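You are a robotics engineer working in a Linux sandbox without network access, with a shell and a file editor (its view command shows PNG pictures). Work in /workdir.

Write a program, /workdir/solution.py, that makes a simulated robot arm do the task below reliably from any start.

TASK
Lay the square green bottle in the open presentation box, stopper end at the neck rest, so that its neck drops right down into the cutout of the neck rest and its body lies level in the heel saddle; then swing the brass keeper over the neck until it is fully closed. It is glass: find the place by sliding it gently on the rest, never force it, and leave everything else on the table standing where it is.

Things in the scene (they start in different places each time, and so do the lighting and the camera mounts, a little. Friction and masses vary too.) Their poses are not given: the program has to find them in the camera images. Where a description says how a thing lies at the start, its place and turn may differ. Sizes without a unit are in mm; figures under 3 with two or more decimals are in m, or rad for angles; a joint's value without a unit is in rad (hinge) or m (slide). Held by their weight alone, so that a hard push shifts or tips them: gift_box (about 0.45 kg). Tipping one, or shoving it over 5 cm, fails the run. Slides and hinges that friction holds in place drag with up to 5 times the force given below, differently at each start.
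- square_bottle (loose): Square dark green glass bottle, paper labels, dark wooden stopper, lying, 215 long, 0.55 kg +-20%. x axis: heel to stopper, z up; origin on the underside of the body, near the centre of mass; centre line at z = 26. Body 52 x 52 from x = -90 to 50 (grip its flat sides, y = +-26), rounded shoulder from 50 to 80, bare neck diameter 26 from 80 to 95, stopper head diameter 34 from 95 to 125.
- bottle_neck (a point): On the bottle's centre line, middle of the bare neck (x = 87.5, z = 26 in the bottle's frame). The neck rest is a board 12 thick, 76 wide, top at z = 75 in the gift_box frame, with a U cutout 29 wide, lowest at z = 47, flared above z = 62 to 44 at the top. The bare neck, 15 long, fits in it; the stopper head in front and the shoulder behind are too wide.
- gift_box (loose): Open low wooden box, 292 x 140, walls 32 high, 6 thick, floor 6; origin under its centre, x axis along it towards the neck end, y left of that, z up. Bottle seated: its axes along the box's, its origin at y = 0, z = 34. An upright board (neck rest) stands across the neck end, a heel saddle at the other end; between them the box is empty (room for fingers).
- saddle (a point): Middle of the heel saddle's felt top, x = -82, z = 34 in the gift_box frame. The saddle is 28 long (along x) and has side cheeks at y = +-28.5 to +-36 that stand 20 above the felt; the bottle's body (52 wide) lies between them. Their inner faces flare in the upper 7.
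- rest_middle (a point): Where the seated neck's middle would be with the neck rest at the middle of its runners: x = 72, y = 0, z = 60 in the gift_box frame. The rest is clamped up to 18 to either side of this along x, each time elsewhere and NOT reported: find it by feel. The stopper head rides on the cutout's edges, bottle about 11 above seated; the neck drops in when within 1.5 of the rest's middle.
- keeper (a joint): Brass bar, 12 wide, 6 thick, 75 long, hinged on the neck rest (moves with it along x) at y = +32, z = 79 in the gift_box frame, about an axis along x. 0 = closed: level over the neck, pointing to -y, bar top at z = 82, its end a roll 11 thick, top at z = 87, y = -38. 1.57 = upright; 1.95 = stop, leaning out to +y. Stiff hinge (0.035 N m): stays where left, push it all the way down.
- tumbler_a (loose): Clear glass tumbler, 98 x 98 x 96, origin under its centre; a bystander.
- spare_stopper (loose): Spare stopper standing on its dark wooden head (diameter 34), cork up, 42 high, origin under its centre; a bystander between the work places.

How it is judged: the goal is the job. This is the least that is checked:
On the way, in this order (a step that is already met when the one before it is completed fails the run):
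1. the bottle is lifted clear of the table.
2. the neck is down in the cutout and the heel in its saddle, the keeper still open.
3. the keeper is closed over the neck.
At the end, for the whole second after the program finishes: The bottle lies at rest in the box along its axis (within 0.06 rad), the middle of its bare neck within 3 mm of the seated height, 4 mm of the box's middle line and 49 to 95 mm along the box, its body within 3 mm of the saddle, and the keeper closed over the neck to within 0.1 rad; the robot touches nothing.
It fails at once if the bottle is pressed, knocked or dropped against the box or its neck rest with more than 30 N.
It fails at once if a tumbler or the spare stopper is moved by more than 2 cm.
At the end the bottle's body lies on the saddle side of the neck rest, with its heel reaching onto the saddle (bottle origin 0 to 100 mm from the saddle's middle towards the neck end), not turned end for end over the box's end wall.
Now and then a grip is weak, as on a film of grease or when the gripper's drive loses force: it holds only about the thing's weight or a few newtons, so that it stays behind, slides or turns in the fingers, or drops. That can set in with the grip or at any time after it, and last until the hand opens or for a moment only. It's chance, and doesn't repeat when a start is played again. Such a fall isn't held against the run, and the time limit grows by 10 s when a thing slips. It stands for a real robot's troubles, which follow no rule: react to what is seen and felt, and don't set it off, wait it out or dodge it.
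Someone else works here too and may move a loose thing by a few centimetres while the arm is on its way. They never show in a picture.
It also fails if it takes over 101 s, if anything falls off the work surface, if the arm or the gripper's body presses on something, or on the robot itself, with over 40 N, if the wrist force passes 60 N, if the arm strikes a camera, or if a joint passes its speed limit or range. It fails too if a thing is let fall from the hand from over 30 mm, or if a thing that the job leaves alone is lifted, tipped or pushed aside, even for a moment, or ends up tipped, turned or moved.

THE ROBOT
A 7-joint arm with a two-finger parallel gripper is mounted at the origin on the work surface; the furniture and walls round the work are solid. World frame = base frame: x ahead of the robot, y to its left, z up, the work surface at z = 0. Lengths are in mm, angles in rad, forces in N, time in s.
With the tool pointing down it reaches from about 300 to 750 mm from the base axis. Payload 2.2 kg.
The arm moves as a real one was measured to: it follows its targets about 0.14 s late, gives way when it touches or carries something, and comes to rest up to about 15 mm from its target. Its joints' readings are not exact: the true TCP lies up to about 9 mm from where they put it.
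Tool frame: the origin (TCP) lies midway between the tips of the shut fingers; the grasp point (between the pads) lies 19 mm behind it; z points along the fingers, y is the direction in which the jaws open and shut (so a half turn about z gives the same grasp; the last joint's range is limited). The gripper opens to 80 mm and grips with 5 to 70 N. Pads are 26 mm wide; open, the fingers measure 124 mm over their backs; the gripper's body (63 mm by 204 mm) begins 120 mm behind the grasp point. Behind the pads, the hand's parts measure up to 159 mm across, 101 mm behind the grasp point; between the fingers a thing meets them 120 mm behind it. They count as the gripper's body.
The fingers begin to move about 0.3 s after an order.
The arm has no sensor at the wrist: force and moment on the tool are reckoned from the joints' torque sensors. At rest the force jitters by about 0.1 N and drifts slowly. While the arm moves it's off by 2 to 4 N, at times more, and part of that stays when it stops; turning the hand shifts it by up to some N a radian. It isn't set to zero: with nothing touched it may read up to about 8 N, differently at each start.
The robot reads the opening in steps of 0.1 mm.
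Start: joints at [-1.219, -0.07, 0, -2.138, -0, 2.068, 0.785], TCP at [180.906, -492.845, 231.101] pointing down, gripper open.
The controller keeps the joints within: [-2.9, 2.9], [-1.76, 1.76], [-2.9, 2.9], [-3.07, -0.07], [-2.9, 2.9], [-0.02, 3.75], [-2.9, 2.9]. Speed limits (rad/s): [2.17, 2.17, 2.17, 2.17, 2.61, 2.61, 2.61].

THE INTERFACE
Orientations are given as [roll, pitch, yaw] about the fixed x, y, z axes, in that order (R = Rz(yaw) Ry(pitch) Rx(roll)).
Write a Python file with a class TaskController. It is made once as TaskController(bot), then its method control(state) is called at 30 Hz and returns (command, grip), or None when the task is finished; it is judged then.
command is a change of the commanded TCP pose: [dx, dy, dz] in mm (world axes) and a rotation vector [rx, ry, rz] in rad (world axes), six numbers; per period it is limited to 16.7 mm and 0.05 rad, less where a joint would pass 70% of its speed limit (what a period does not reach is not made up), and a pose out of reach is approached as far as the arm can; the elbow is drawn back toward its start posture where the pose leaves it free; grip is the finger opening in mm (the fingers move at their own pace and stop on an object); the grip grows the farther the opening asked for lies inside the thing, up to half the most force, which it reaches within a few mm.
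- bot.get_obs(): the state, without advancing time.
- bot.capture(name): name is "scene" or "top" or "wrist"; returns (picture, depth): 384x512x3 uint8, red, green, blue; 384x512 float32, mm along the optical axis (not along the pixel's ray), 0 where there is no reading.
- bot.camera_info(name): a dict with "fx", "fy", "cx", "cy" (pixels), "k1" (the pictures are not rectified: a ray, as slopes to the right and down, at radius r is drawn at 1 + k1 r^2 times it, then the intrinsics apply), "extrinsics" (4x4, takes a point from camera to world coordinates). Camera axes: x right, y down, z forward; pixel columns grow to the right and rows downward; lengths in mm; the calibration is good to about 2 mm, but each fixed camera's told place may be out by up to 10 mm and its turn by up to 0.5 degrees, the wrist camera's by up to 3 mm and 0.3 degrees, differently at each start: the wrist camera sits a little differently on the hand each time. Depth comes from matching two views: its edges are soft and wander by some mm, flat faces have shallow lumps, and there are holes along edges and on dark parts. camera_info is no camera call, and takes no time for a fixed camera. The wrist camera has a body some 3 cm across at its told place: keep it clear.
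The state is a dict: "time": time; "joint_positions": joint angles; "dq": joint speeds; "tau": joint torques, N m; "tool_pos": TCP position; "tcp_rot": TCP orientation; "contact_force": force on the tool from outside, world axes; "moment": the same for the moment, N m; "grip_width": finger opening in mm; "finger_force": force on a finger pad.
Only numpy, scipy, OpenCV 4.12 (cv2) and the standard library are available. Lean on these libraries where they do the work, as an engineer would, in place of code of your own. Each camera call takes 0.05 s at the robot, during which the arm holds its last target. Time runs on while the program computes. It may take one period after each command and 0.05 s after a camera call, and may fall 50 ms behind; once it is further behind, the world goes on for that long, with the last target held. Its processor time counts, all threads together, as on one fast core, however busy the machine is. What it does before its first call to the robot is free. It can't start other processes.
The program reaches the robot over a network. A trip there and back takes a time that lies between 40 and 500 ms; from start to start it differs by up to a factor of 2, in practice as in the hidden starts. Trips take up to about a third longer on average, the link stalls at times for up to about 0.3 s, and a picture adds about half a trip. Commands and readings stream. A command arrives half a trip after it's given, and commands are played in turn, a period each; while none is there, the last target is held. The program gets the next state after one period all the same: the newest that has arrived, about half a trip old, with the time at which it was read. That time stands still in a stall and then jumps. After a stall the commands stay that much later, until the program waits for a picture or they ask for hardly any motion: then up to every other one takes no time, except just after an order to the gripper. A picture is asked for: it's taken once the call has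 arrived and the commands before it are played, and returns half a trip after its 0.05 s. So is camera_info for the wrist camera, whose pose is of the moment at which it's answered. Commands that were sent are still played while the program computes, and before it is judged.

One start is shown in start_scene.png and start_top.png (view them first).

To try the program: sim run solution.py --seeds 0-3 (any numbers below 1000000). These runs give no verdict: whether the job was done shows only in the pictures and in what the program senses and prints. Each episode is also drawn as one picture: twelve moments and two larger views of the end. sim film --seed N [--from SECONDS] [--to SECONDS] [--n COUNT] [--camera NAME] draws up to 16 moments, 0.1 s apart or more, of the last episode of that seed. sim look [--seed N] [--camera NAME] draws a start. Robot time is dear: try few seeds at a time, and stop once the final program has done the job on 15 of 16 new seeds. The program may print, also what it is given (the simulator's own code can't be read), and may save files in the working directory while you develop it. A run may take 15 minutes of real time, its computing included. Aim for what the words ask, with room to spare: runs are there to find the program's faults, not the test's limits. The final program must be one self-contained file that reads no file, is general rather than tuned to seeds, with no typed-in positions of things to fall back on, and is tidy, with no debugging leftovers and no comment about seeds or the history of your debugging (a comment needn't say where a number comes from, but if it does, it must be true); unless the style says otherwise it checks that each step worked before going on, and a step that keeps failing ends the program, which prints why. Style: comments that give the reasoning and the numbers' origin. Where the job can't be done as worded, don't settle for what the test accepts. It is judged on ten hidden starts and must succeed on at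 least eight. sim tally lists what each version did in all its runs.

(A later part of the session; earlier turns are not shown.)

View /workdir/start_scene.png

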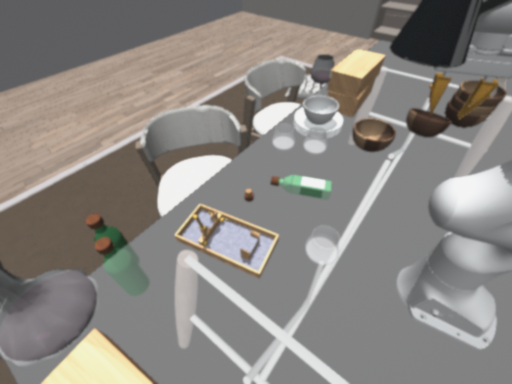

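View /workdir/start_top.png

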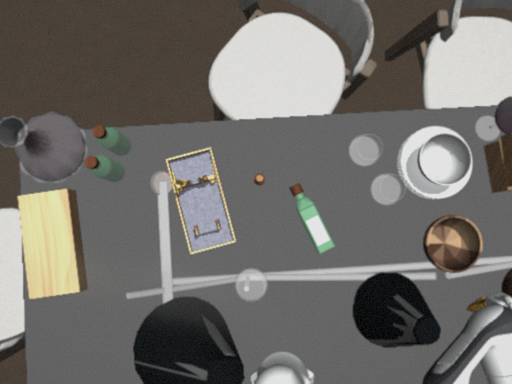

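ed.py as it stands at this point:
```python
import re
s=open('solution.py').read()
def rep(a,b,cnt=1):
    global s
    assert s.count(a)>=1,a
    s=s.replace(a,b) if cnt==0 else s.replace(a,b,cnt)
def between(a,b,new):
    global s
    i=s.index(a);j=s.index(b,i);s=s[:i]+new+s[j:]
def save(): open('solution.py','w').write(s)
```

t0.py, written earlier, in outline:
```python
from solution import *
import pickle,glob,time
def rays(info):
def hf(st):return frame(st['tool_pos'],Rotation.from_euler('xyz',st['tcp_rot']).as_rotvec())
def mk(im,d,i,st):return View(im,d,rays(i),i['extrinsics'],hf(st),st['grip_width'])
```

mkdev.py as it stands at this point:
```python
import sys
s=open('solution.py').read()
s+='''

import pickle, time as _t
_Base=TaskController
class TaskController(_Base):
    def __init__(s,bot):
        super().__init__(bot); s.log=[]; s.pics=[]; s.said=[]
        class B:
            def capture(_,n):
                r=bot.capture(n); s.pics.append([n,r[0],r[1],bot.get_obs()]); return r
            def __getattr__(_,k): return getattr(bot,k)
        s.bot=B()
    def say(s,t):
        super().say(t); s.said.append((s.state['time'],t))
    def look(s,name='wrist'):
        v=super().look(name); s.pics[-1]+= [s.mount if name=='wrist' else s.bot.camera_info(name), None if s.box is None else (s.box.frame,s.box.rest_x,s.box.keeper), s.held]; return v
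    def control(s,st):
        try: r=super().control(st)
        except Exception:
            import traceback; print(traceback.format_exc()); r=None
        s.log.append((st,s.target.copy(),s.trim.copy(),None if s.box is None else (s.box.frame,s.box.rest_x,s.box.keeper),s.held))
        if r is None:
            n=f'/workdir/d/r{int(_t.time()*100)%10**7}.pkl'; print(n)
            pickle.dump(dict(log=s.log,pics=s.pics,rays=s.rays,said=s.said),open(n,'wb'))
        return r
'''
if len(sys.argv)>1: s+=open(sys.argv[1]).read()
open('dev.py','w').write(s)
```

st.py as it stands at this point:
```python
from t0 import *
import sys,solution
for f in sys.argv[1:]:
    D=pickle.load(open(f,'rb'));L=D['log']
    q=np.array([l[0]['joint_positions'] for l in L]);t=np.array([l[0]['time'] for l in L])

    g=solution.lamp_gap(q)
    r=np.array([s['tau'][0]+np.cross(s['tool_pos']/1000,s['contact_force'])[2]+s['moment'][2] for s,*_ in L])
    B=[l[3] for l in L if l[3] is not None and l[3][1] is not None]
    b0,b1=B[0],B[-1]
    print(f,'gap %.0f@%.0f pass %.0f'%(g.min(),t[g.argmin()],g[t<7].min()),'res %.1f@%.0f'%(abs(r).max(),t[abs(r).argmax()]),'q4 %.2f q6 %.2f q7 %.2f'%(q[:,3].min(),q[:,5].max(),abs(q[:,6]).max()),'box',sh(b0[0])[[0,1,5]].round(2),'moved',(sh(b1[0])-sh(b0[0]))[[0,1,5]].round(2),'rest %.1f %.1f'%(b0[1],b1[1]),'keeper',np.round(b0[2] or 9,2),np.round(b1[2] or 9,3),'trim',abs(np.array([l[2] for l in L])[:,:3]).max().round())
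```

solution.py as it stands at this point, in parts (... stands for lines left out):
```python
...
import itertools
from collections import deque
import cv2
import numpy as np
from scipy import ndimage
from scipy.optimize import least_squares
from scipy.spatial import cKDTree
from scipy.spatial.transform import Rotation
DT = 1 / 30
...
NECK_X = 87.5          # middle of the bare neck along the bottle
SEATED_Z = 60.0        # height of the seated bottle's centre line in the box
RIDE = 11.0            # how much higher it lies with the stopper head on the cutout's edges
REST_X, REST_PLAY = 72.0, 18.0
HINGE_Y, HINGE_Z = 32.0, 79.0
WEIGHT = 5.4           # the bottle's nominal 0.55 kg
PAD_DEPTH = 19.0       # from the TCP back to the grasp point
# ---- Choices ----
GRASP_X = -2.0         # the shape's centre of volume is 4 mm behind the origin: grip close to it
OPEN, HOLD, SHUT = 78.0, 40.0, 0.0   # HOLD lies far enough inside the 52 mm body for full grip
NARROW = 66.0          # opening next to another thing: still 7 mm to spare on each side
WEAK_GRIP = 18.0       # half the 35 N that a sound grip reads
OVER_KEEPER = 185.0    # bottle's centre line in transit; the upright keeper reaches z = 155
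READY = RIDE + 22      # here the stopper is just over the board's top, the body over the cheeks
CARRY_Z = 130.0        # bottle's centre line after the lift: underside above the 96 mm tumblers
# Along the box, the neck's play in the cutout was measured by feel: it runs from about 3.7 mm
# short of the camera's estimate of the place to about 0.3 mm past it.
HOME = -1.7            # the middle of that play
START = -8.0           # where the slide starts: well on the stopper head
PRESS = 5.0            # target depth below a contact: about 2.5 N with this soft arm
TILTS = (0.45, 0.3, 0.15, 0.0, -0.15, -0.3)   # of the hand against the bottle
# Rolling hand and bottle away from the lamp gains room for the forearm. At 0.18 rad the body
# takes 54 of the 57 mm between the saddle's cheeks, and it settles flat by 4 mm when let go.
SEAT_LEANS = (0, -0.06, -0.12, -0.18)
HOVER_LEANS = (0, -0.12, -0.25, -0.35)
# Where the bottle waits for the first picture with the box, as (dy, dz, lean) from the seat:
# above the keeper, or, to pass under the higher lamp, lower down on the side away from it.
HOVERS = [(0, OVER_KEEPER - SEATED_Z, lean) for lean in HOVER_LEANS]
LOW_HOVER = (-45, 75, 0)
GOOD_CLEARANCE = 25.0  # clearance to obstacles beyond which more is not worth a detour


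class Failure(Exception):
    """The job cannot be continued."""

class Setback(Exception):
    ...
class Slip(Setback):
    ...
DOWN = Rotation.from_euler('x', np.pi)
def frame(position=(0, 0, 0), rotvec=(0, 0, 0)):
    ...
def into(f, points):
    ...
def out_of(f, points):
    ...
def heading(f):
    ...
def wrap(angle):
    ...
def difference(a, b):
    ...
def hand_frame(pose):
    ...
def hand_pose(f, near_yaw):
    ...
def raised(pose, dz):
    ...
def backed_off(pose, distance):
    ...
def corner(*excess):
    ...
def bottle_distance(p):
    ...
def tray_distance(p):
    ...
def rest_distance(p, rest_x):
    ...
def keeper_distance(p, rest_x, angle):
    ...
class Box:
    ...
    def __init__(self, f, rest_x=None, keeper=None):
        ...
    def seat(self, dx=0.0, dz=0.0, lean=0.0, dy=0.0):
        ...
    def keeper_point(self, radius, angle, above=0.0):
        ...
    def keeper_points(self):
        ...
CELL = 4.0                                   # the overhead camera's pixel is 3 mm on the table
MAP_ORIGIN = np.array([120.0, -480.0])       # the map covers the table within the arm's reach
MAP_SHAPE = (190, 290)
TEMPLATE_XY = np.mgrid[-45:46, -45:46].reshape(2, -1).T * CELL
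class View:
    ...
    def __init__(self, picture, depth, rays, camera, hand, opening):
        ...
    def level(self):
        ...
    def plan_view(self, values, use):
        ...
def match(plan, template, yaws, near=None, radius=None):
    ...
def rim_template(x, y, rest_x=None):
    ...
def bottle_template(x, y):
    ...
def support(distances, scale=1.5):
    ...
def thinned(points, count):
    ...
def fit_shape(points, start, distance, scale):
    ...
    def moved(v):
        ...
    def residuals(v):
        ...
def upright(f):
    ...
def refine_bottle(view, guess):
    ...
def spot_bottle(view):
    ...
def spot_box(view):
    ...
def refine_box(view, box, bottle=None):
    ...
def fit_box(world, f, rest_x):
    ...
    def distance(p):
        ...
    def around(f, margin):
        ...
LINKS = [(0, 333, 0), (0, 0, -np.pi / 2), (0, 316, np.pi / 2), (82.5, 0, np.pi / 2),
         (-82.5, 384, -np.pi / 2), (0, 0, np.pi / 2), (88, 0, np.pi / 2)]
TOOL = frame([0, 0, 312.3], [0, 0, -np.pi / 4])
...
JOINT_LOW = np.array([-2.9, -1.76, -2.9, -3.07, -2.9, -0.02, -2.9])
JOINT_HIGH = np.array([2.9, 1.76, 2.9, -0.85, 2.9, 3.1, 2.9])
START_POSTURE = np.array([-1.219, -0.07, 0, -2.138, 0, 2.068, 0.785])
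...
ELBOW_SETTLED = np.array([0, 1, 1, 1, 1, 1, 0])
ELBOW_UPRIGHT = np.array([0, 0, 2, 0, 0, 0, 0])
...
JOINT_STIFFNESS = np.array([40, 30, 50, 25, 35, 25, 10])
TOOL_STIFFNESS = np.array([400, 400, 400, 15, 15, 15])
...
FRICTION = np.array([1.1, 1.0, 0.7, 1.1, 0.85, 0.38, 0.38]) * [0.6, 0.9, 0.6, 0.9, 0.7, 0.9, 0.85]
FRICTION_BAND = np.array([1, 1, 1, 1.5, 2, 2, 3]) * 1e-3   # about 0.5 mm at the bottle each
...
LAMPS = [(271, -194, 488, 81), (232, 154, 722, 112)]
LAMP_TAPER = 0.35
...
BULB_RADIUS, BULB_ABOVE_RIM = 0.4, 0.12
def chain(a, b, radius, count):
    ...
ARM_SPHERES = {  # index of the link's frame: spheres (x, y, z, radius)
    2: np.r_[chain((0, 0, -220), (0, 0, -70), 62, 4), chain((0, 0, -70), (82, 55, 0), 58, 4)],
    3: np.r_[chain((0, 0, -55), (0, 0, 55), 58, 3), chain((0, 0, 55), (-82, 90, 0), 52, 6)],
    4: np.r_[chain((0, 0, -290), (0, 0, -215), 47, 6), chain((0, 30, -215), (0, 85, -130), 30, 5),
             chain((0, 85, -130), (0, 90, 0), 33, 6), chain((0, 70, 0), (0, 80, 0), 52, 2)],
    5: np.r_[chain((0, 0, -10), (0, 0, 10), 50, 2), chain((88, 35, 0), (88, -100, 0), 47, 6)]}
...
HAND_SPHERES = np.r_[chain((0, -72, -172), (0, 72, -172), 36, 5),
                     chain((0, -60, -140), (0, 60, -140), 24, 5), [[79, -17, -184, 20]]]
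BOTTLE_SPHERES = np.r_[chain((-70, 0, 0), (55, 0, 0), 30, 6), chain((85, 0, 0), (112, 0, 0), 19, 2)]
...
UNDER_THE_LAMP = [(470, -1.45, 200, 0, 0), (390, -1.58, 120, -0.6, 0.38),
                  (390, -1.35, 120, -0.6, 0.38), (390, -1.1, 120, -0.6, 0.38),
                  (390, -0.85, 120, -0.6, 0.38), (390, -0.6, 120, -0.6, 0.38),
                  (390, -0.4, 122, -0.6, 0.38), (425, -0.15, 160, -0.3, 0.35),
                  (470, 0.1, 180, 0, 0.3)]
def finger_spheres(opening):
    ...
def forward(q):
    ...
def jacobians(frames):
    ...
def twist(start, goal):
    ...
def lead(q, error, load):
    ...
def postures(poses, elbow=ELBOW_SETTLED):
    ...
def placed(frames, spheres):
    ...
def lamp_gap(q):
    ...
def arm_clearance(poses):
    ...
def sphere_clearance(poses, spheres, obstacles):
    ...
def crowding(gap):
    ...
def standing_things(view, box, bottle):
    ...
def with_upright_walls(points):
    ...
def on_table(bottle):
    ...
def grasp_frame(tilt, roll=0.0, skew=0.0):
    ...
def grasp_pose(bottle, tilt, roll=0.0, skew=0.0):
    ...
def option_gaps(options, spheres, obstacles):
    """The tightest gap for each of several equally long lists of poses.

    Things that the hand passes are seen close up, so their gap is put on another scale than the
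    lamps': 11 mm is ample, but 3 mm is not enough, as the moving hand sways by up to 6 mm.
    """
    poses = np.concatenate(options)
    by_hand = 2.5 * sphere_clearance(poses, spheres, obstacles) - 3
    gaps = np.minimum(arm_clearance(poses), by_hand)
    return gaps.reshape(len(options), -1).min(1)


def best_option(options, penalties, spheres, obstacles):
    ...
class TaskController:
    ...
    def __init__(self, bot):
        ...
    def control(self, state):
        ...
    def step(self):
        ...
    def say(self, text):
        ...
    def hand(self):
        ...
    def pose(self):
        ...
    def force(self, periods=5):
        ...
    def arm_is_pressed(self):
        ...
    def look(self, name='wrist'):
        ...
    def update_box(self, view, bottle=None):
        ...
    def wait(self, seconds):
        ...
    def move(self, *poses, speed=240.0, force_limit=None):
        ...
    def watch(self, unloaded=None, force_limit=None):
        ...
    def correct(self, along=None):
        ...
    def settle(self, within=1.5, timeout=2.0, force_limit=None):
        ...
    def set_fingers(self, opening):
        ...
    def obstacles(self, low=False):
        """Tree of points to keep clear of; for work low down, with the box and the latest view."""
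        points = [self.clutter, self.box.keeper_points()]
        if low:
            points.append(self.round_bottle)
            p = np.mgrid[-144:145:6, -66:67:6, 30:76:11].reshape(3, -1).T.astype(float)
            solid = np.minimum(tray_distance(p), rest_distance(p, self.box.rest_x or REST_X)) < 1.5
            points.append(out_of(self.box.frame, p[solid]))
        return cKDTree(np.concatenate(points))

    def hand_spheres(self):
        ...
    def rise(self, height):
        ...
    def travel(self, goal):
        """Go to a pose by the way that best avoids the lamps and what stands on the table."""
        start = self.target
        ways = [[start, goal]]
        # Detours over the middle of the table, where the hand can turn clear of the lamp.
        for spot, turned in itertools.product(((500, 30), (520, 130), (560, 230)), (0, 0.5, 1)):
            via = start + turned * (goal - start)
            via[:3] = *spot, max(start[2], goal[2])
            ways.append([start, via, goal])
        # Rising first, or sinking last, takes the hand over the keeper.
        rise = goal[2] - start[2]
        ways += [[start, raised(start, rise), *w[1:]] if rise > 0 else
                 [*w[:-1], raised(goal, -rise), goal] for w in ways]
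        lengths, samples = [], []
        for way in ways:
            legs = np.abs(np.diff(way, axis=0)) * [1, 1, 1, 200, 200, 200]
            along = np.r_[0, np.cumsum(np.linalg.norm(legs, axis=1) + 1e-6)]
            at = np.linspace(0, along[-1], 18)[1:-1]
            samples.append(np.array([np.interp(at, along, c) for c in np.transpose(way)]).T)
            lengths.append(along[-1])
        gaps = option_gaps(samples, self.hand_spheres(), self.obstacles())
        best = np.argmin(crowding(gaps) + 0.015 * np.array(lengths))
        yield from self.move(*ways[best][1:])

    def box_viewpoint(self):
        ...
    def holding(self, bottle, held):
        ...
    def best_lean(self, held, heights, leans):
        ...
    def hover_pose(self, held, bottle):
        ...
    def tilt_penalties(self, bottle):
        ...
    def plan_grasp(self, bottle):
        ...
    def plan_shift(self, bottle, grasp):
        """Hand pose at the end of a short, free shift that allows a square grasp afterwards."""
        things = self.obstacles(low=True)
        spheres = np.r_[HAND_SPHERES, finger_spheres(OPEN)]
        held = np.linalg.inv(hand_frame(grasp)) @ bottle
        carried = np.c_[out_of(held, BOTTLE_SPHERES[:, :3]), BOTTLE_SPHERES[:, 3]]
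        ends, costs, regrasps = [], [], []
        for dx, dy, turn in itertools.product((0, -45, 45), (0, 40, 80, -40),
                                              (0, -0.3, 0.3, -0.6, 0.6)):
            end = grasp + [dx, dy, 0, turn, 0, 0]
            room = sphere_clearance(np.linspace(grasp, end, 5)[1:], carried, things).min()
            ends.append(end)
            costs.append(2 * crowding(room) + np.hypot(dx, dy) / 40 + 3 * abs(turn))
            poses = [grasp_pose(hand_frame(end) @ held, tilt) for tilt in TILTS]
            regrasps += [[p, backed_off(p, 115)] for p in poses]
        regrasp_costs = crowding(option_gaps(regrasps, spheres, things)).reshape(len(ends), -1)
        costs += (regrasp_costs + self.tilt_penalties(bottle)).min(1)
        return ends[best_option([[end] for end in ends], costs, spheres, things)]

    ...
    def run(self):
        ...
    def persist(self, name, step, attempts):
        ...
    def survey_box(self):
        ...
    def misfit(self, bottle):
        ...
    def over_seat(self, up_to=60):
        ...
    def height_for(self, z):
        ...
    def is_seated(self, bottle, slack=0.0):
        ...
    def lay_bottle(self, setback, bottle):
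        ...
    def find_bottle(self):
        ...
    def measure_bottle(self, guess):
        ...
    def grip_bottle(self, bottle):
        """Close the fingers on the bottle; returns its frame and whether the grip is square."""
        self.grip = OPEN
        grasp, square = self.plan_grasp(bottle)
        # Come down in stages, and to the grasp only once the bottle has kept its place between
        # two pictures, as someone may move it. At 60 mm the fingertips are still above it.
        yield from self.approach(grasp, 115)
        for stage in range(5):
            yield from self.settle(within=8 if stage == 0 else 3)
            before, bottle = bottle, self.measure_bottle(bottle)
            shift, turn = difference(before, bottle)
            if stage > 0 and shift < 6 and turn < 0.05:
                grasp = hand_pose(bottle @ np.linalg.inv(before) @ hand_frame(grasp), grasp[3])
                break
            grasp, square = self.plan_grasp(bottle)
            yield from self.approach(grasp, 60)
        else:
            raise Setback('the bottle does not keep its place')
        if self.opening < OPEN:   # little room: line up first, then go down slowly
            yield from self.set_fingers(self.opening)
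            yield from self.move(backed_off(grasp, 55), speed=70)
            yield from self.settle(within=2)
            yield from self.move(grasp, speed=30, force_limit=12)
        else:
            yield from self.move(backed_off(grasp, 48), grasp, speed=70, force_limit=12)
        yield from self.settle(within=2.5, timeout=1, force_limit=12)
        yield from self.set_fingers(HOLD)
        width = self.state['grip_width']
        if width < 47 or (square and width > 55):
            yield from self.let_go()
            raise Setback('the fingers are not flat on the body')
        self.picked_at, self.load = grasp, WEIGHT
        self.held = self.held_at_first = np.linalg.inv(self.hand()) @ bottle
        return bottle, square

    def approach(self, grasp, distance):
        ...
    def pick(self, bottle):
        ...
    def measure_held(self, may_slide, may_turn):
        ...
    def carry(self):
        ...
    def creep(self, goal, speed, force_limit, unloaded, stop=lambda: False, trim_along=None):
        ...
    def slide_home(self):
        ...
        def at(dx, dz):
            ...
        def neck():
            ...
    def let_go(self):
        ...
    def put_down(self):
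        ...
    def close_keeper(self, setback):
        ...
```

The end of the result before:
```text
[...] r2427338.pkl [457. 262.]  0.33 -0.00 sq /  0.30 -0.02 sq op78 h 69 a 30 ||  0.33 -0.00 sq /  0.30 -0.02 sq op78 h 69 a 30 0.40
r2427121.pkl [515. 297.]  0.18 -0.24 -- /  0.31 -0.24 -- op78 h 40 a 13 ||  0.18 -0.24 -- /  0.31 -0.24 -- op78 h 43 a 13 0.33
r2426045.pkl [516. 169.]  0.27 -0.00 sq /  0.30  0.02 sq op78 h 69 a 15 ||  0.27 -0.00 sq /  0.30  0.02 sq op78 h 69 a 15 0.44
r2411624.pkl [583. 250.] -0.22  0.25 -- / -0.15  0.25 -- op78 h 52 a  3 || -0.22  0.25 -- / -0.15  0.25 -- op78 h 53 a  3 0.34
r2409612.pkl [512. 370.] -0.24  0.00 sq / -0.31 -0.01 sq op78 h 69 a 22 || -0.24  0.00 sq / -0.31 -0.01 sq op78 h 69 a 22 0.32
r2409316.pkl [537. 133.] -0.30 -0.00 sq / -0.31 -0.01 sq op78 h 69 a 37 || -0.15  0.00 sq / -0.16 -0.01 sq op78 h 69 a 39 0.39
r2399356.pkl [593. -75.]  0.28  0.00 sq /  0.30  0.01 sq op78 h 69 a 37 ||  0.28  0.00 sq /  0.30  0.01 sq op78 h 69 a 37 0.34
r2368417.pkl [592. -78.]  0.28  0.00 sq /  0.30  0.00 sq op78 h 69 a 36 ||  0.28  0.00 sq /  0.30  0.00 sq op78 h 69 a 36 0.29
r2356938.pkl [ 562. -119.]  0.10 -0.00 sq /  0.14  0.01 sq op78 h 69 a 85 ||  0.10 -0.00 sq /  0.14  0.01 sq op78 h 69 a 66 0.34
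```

```bash
cd /workdir && cat > e16.py <<'EOF'
from ed import *
rep("""CARRY_Z = 130.0        # bottle's centre line after the lift: underside above the 96 mm tumblers""",
    """CARRY_Z = 140.0        # bottle's centre line after the lift: underside 18 mm above the tumblers""")
rep("LOW_HOVER = (-45, 75, 0)","LOW_HOVER = (-45, CARRY_Z - SEATED_Z, 0)")
rep("""    by_hand = 2.5 * sphere_clearance(poses, spheres, obstacles) - 3
""","""    by_hand = np.interp(sphere_clearance(poses, spheres, obstacles),
                        [-48, 0, 11], [-21, -3, GOOD_CLEARANCE])
""")
rep("""        points = [self.clutter, self.box.keeper_points()]
        if low:
            points.append(self.round_bottle)
""","""        # From overhead, a tumbler's rim reads about 20 mm too low.
        clutter = np.r_[self.clutter, self.clutter + [0, 0, 20]]
        points = [clutter, self.box.keeper_points()]
        if low:
            # What has been seen close up takes the place of its rougher overhead picture.
            seen_again = cKDTree(self.round_bottle[:, :2]).query(clutter[:, :2])[0] < 25
            points[0] = np.r_[clutter[~seen_again], self.round_bottle]
""")
rep("""        spheres = np.r_[HAND_SPHERES, finger_spheres(OPEN)]
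        held =""","""        spheres = np.r_[HAND_SPHERES, finger_spheres(NARROW)]
        held =""")
rep("""        if self.opening < OPEN:   # little room: line up first, then go down slowly
""","""        if self.opening < OPEN:   # little room: line up first, then go down slowly
            fingers = finger_spheres(self.opening)
            if sphere_clearance(grasp[None], fingers, self.obstacles(low=True))[0] < -3:
                raise Setback('there is no room for the fingers beside the bottle')
""")
save()
EOF
python3 e16.py; awk 'length>100{print FNR": "length}' solution.py; python3 an41.py | cut -c1-200 | awk -F'\\|\\|' '{print substr($1,1,25), $2}'; cat > an42.py <<'EOF'
from t0 import *
import solution as S
c=TaskController(None);c.clutter=np.array([[900.,900,10]]);c.state={'grip_width':50}
def ways(goal):
    out=[]
    def move(*p,**k):
        out.append(np.concatenate([np.linspace(a,b,12) for a,b in zip([c.target,*p],p)]));c.target=p[-1];yield
    c.move=move;list(c.travel(goal));return arm_clearance(out[0]).min().round()
for x,y in((420,280),(450,200),(450,345),(520,200),(520,280),(520,370),(560,280),(600,280),(600,345)):
  for yaw in(-.25,.25):
    c.box=Box(frame([x,y,0],[0,0,yaw]),60,1.8);c.held=None
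    r,b,z,ro,t=UNDER_THE_LAMP[-1];c.target=np.array([r*np.cos(b),r*np.sin(b),z,b,ro,t]);vp=c.box_viewpoint();g0=ways(vp)
    bot=frame([620,-100,26],[0,0,1.5]);res=[]
    g1=ways(backed_off(grasp_pose(bot,.3),115))
    for tilt in(.3,0,-.3):
        c.held=np.linalg.inv(grasp_frame(tilt));c.target=raised(grasp_pose(bot,tilt),114);h=c.hover_pose(c.held,bot);res.append((int(h[2]),ways(h)))
    print(x,y,yaw,'view',vp[3:],g0,g1,'carry',[(a,int(b)) for a,b in res],c.tilt_penalties(bot).round())
EOF
python3 an42.py
```

```text
r2658200.pkl [422. 280.]    0.42 -0.00 sq /  0.45  0.01 sq op66 h 11 a 30 0.38
r2612852.pkl [ 561. -129.  -0.17 -0.00 sq / -0.29  0.01 sq op78 h 69 a 50 0.28
r2610343.pkl [ 587. -142.  -0.00 -0.00 sq / -0.01 -0.00 sq op78 h 69 a 47 0.28
r2597761.pkl [450. 277.]    0.16 -0.00 sq / -0.00 -0.00 sq op78 h 69 a 27 0.43
r2582764.pkl [551. 285.]    0.29 -0.00 sq /  0.30 -0.01 sq op78 h 69 a 36 0.31
r2581148.pkl [516. 342.]   -0.26  0.00 sq / -0.16 -0.00 sq op78 h 69 a 22 0.31
r2575843.pkl [580. 256.]    0.04  0.13 -- /  0.45  0.13 -- op78 h 69 a 22 0.30
r2551006.pkl [579. 160.]   -0.31 -0.00 sq / -0.31 -0.01 sq op78 h 69 a 14 0.30
r2542972.pkl [522.  -6.]    0.14 -0.00 sq /  0.16  0.01 sq op78 h 69 a 39 0.29
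r2531280.pkl [ 500. -173.  -0.22  0.00 sq / -0.30 -0.02 sq op78 h 69 a 50 0.34
r2530787.pkl [601. 165.]   -0.21  0.23 -- / -0.31  0.24 -- op78 h 45 a -4 0.28
r2515343.pkl [ 493. -171.  -0.29 -0.00 sq / -0.31 -0.00 sq op78 h 61 a 57 0.31
r2511923.pkl [ 577. -163.   0.03 -0.00 sq / -0.01  0.01 sq op78 h 69 a 69 0.40
r2511332.pkl [ 486. -156.  -0.29 -0.00 sq / -0.29  0.00 sq op78 h 69 a 54 0.25
r2510219.pkl [ 597. -175.  -0.18 -0.00 sq / -0.16 -0.00 sq op77 h 14 a 58 0.31
r2481129.pkl [ 623. -132.   0.20 -0.00 sq /  0.14  0.00 sq op78 h 69 a 39 0.39
r2479439.pkl [ 486. -156.  -0.29 -0.00 sq / -0.30 -0.00 sq op78 h 69 a 54 0.32
r2445234.pkl [ 520. -103.   0.11  0.00 sq /  0.15  0.01 sq op78 h 64 a 70 0.41
r2442720.pkl [514. 281.]    0.03  0.24 -- / -0.01  0.26 -- op78 h 69 a 10 0.34
r2439687.pkl [555. -60.]    0.22 -0.00 sq /  0.16  0.01 sq op78 h 69 a 38 0.47
r2438472.pkl [481. 205.]   -0.34 -0.00 sq / -0.31 -0.00 sq op78 h 69 a  3 0.31
r2437792.pkl [551. 216.]    0.12 -0.00 sq /  0.16 -0.00 sq op78 h 69 a 10 0.33
r2435283.pkl [ 578. -135.  -0.04 -0.00 sq /  0.01 -0.00 sq op78 h 69 a 35 0.35
r2433439.pkl [588. 154.]    0.11 -0.00 sq /  0.16  0.00 sq op78 h 69 a 12 0.36
r2432649.pkl [577. -32.]    0.31 -0.00 sq /  0.30 -0.01 sq op78 h 69 a 38 0.36
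r2427338.pkl [457. 262.]    0.33 -0.00 sq /  0.30 -0.02 sq op78 h 69 a 30 0.42
r2427121.pkl [515. 297.]    0.18 -0.24 -- /  0.31 -0.24 -- op78 h 60 a 13 0.33
r2426045.pkl [516. 169.]    0.27 -0.00 sq /  0.30  0.02 sq op78 h 69 a 15 0.43
r2411624.pkl [583. 250.]   -0.22  0.25 -- / -0.15  0.25 -- op78 h 69 a  3 0.31
r2409612.pkl [512. 370.]   -0.24  0.00 sq / -0.31 -0.01 sq op78 h 69 a 22 0.32
r2409316.pkl [537. 133.]   -0.15  0.00 sq / -0.16 -0.01 sq op78 h 69 a 39 0.39
r2399356.pkl [593. -75.]    0.28  0.00 sq /  0.30  0.01 sq op78 h 69 a 37 0.32
r2368417.pkl [592. -78.]    0.28  0.00 sq /  0.30  0.00 sq op78 h 69 a 36 0.34
r2356938.pkl [ 562. -119.   0.10 -0.00 sq /  0.14  0.01 sq op78 h 69 a 66 0.41
420 280 -0.25 view [-0.25  0.15  0.3 ] 27.0 -17.0 carry [(169, 0), (123, 22), (124, 19)] [1. 0. 1. 2. 4. 5.]
420 280 0.25 view [0.25 0.   0.3 ] 23.0 -17.0 carry [(169, 0), (123, 22), (124, 10)] [4. 0. 1. 2. 4. 9.]
450 200 -0.25 view [-0.25  0.    0.3 ] 22.0 -17.0 carry [(169, 0), (123, 25), (124, 23)] [1. 0. 1. 2. 4. 5.]
450 200 0.25 view [0.25 0.   0.3 ] 32.0 -17.0 carry [(169, 0), (123, 24), (124, 27)] [9718.    1.    0.    1.    2.    4.]
450 345 -0.25 view [-0.25  0.    0.45] 18.0 -17.0 carry [(169, 0), (123, 20), (170, 17)] [0. 0. 0. 2. 7. 4.]
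450 345 0.25 view [0.25 0.   0.3 ] 17.0 -17.0 carry [(169, 0), (123, 16), (124, 11)] [1. 0. 1. 3. 4. 8.]
520 200 -0.25 view [-0.25  0.    0.3 ] 17.0 -17.0 carry [(169, 0), (123, 26), (169, 17)] [0. 0. 0. 2. 3. 4.]
520 200 0.25 view [0.25 0.   0.3 ] 20.0 -17.0 carry [(169, 0), (123, 28), (124, 41)] [8. 0. 1. 2. 4. 5.]
520 280 -0.25 view [-0.25  0.15  0.3 ] 19.0 -17.0 carry [(169, 0), (123, 15), (124, 26)] [1. 0. 1. 3. 5. 5.]
520 280 0.25 view [0.25 0.   0.45] 26.0 -17.0 carry [(169, 0), (123, 17), (124, 35)] [6. 0. 2. 3. 4. 5.]
520 370 -0.25 view [-0.25  0.    0.3 ] 4.0 -17.0 carry [(124, 0), (123, 11), (169, 28)] [1. 0. 3. 5. 4. 5.]
520 370 0.25 view [0.25 0.15 0.45] 21.0 -17.0 carry [(124, 0), (123, 13), (169, 29)] [4. 0. 2. 4. 4. 5.]
560 280 -0.25 view [-0.25  0.15  0.3 ] 19.0 -17.0 carry [(124, 0), (123, 16), (169, 33)] [1. 0. 2. 3. 4. 5.]
560 280 0.25 view [0.25 0.   0.45] 23.0 -17.0 carry [(169, 0), (123, 23), (169, 34)] [8. 0. 1. 2. 4. 5.]
600 280 -0.25 view [-0.25  0.    0.3 ] 9.0 -17.0 carry [(124, 0), (123, 27), (169, 54)] [1. 0. 1. 2. 4. 5.]
600 280 0.25 view [0.25 0.   0.45] 22.0 -17.0 carry [(124, 0), (123, 36), (169, 54)] [8. 0. 1. 2. 4. 5.]
600 345 -0.25 view [-0.25  0.    0.3 ] 6.0 -17.0 carry [(124, 0), (168, 19), (169, 54)] [1. 0. 1. 2. 4. 5.]
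600 345 0.25 view [0.25 0.   0.3 ] 8.0 -17.0 carry [(124, 0), (168, 17), (169, 54)] [4. 0. 1. 2. 4. 5.]
```

```bash
cd /workdir && cat > e17.py <<'EOF'
from ed import *
rep("""        # Detours over the middle of the table, where the hand can turn clear of the lamp.
        for spot, turned in itertools.product(((500, 30), (520, 130), (560, 230)), (0, 0.5, 1)):
""","""        # Detours over the middle of the table, where the hand can turn clear of the lower lamp,
        # and farther out, where the forearm dips under the higher one.
        spots = (500, 30), (520, 130), (560, 230), (660, 300)
        for spot, turned in itertools.product(spots, (0, 0.5, 1)):
""")
save()
EOF
python3 e17.py; python3 an42.py | tail -8; python3 mkdev.py x2.py; rm -f d/live*; sim run dev.py --seeds 210,212,54,52 > o.txt 2>&1; grep -v drawn o.txt; python3 st.py $(grep -o 'd/r.*pkl' o.txt); sim tally | tail -1
```

```text
520 370 -0.25 view [-0.25  0.    0.3 ] 15.0 -17.0 carry [(124, 0), (123, 11), (169, 28)] [1. 0. 3. 5. 4. 5.]
520 370 0.25 view [0.25 0.15 0.45] 21.0 -17.0 carry [(124, 0), (123, 13), (169, 29)] [4. 0. 2. 4. 4. 5.]
560 280 -0.25 view [-0.25  0.15  0.3 ] 19.0 -17.0 carry [(124, 0), (123, 16), (169, 33)] [1. 0. 2. 3. 4. 5.]
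560 280 0.25 view [0.25 0.   0.45] 23.0 -17.0 carry [(169, 0), (123, 23), (169, 34)] [8. 0. 1. 2. 4. 5.]
600 280 -0.25 view [-0.25  0.    0.3 ] 15.0 -17.0 carry [(124, 0), (123, 27), (169, 54)] [1. 0. 1. 2. 4. 5.]
600 280 0.25 view [0.25 0.   0.45] 22.0 -17.0 carry [(124, 0), (123, 36), (169, 54)] [8. 0. 1. 2. 4. 5.]
600 345 -0.25 view [-0.25  0.    0.3 ] 15.0 -17.0 carry [(124, 0), (168, 25), (169, 54)] [1. 0. 1. 2. 4. 5.]
600 345 0.25 view [0.25 0.   0.3 ] 17.0 -17.0 carry [(124, 0), (168, 20), (169, 54)] [4. 0. 1. 2. 4. 5.]
seed 210: ran (67.22 s, 3.2 s of it while the program computed)
  peaks (forces smoothed over 0.04 s; joint_speed as a share of its limit): {'wrist_N': 7.38, 'joint_speed': 0.47}; upsets: ['square_bottle was moved 23 mm at 11.5 s']
  printed:
    [ 19.8 s] no square grip is possible here: shifting the bottle first
    [ 34.4 s] the bottle is lifted
    [ 52.7 s] the bottle is seated
    [ 65.6 s] done: the bottle is seated and the keeper closed
    /workdir/d/r2704677.pkl
seed 212: ran (87.52 s, 4.29 s of it while the program computed)
  peaks (forces smoothed over 0.04 s; joint_speed as a share of its limit): {'wrist_N': 7.78, 'joint_speed': 0.46}
  printed:
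    [ 23.3 s] laying the bottle in: the bottle has slid 30 mm and 0.02 rad in the fingers
    [ 39.5 s] the bottle is lifted
    [ 40.2 s] laying the bottle in: the bottle slipped out of the fingers
    [ 52.9 s] the bottle is lifted
    [ 72.5 s] the bottle is seated
    [ 85.8 s] done: the bottle is seated and the keeper closed
    /workdir/d/r2710081.pkl
seed 54: ran (47.82 s, 2.25 s of it while the program computed)
  peaks (forces smoothed over 0.04 s; joint_speed as a share of its limit): {'wrist_N': 8.8, 'joint_speed': 0.46}; upsets: ['square_bottle was moved 30 mm at 4.3 s']
  printed:
    [ 17.5 s] the bottle is lifted
    [ 33.5 s] the bottle is seated
    [ 46.2 s] done: the bottle is seated and the keeper closed
    /workdir/d/r2704742.pkl
seed 52: ran (79.19 s, 4.28 s of it while the program computed)
  peaks (forces smoothed over 0.04 s; joint_speed as a share of its limit): {'wrist_N': 13.91, 'joint_speed': 0.47}
  printed:
    [ 20.0 s] laying the bottle in: the bottle has slid 32 mm and 0.01 rad in the fingers
    [ 33.3 s] laying the bottle in: the bottle has slid 30 mm and 0.01 rad in the fingers
    [ 46.6 s] the bottle is lifted
    [ 65.1 s] the bottle is seated
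    [ 77.5 s] done: the bottle is seated and the keeper closed
    /workdir/d/r2709651.pkl
4 run
d/r2704677.pkl gap 5@54 pass 27 res 4.0@26 q4 -2.92 q6 2.76 q7 1.97 box [426.94 343.15   0.06] moved [ 1.13 -1.59 -0.  ] rest 76.5 76.5 keeper 1.72 0.005 trim 6.0
d/r2710081.pkl gap 6@74 pass 27 res 4.3@74 q4 -2.92 q6 2.98 q7 2.55 box [422.09 280.19   0.15] moved [-0.   -0.64 -0.  ] rest 80.0 80.0 keeper 1.86 0.005 trim 12.0
d/r2704742.pkl gap 13@36 pass 27 res 3.0@35 q4 -2.92 q6 2.83 q7 1.83 box [451.55 274.82   0.04] moved [-0.22  0.37  0.  ] rest 87.5 87.5 keeper 1.76 0.005 trim 5.0
d/r2709651.pkl gap 17@7 pass 17 res 4.1@64 q4 -2.92 q6 2.76 q7 1.98 box [514.55 337.18  -0.26] moved [-1.2   2.13  0.  ] rest 88.0 88.0 keeper 1.89 0.005 trim 9.0
The program as it stands hasn't run.
```

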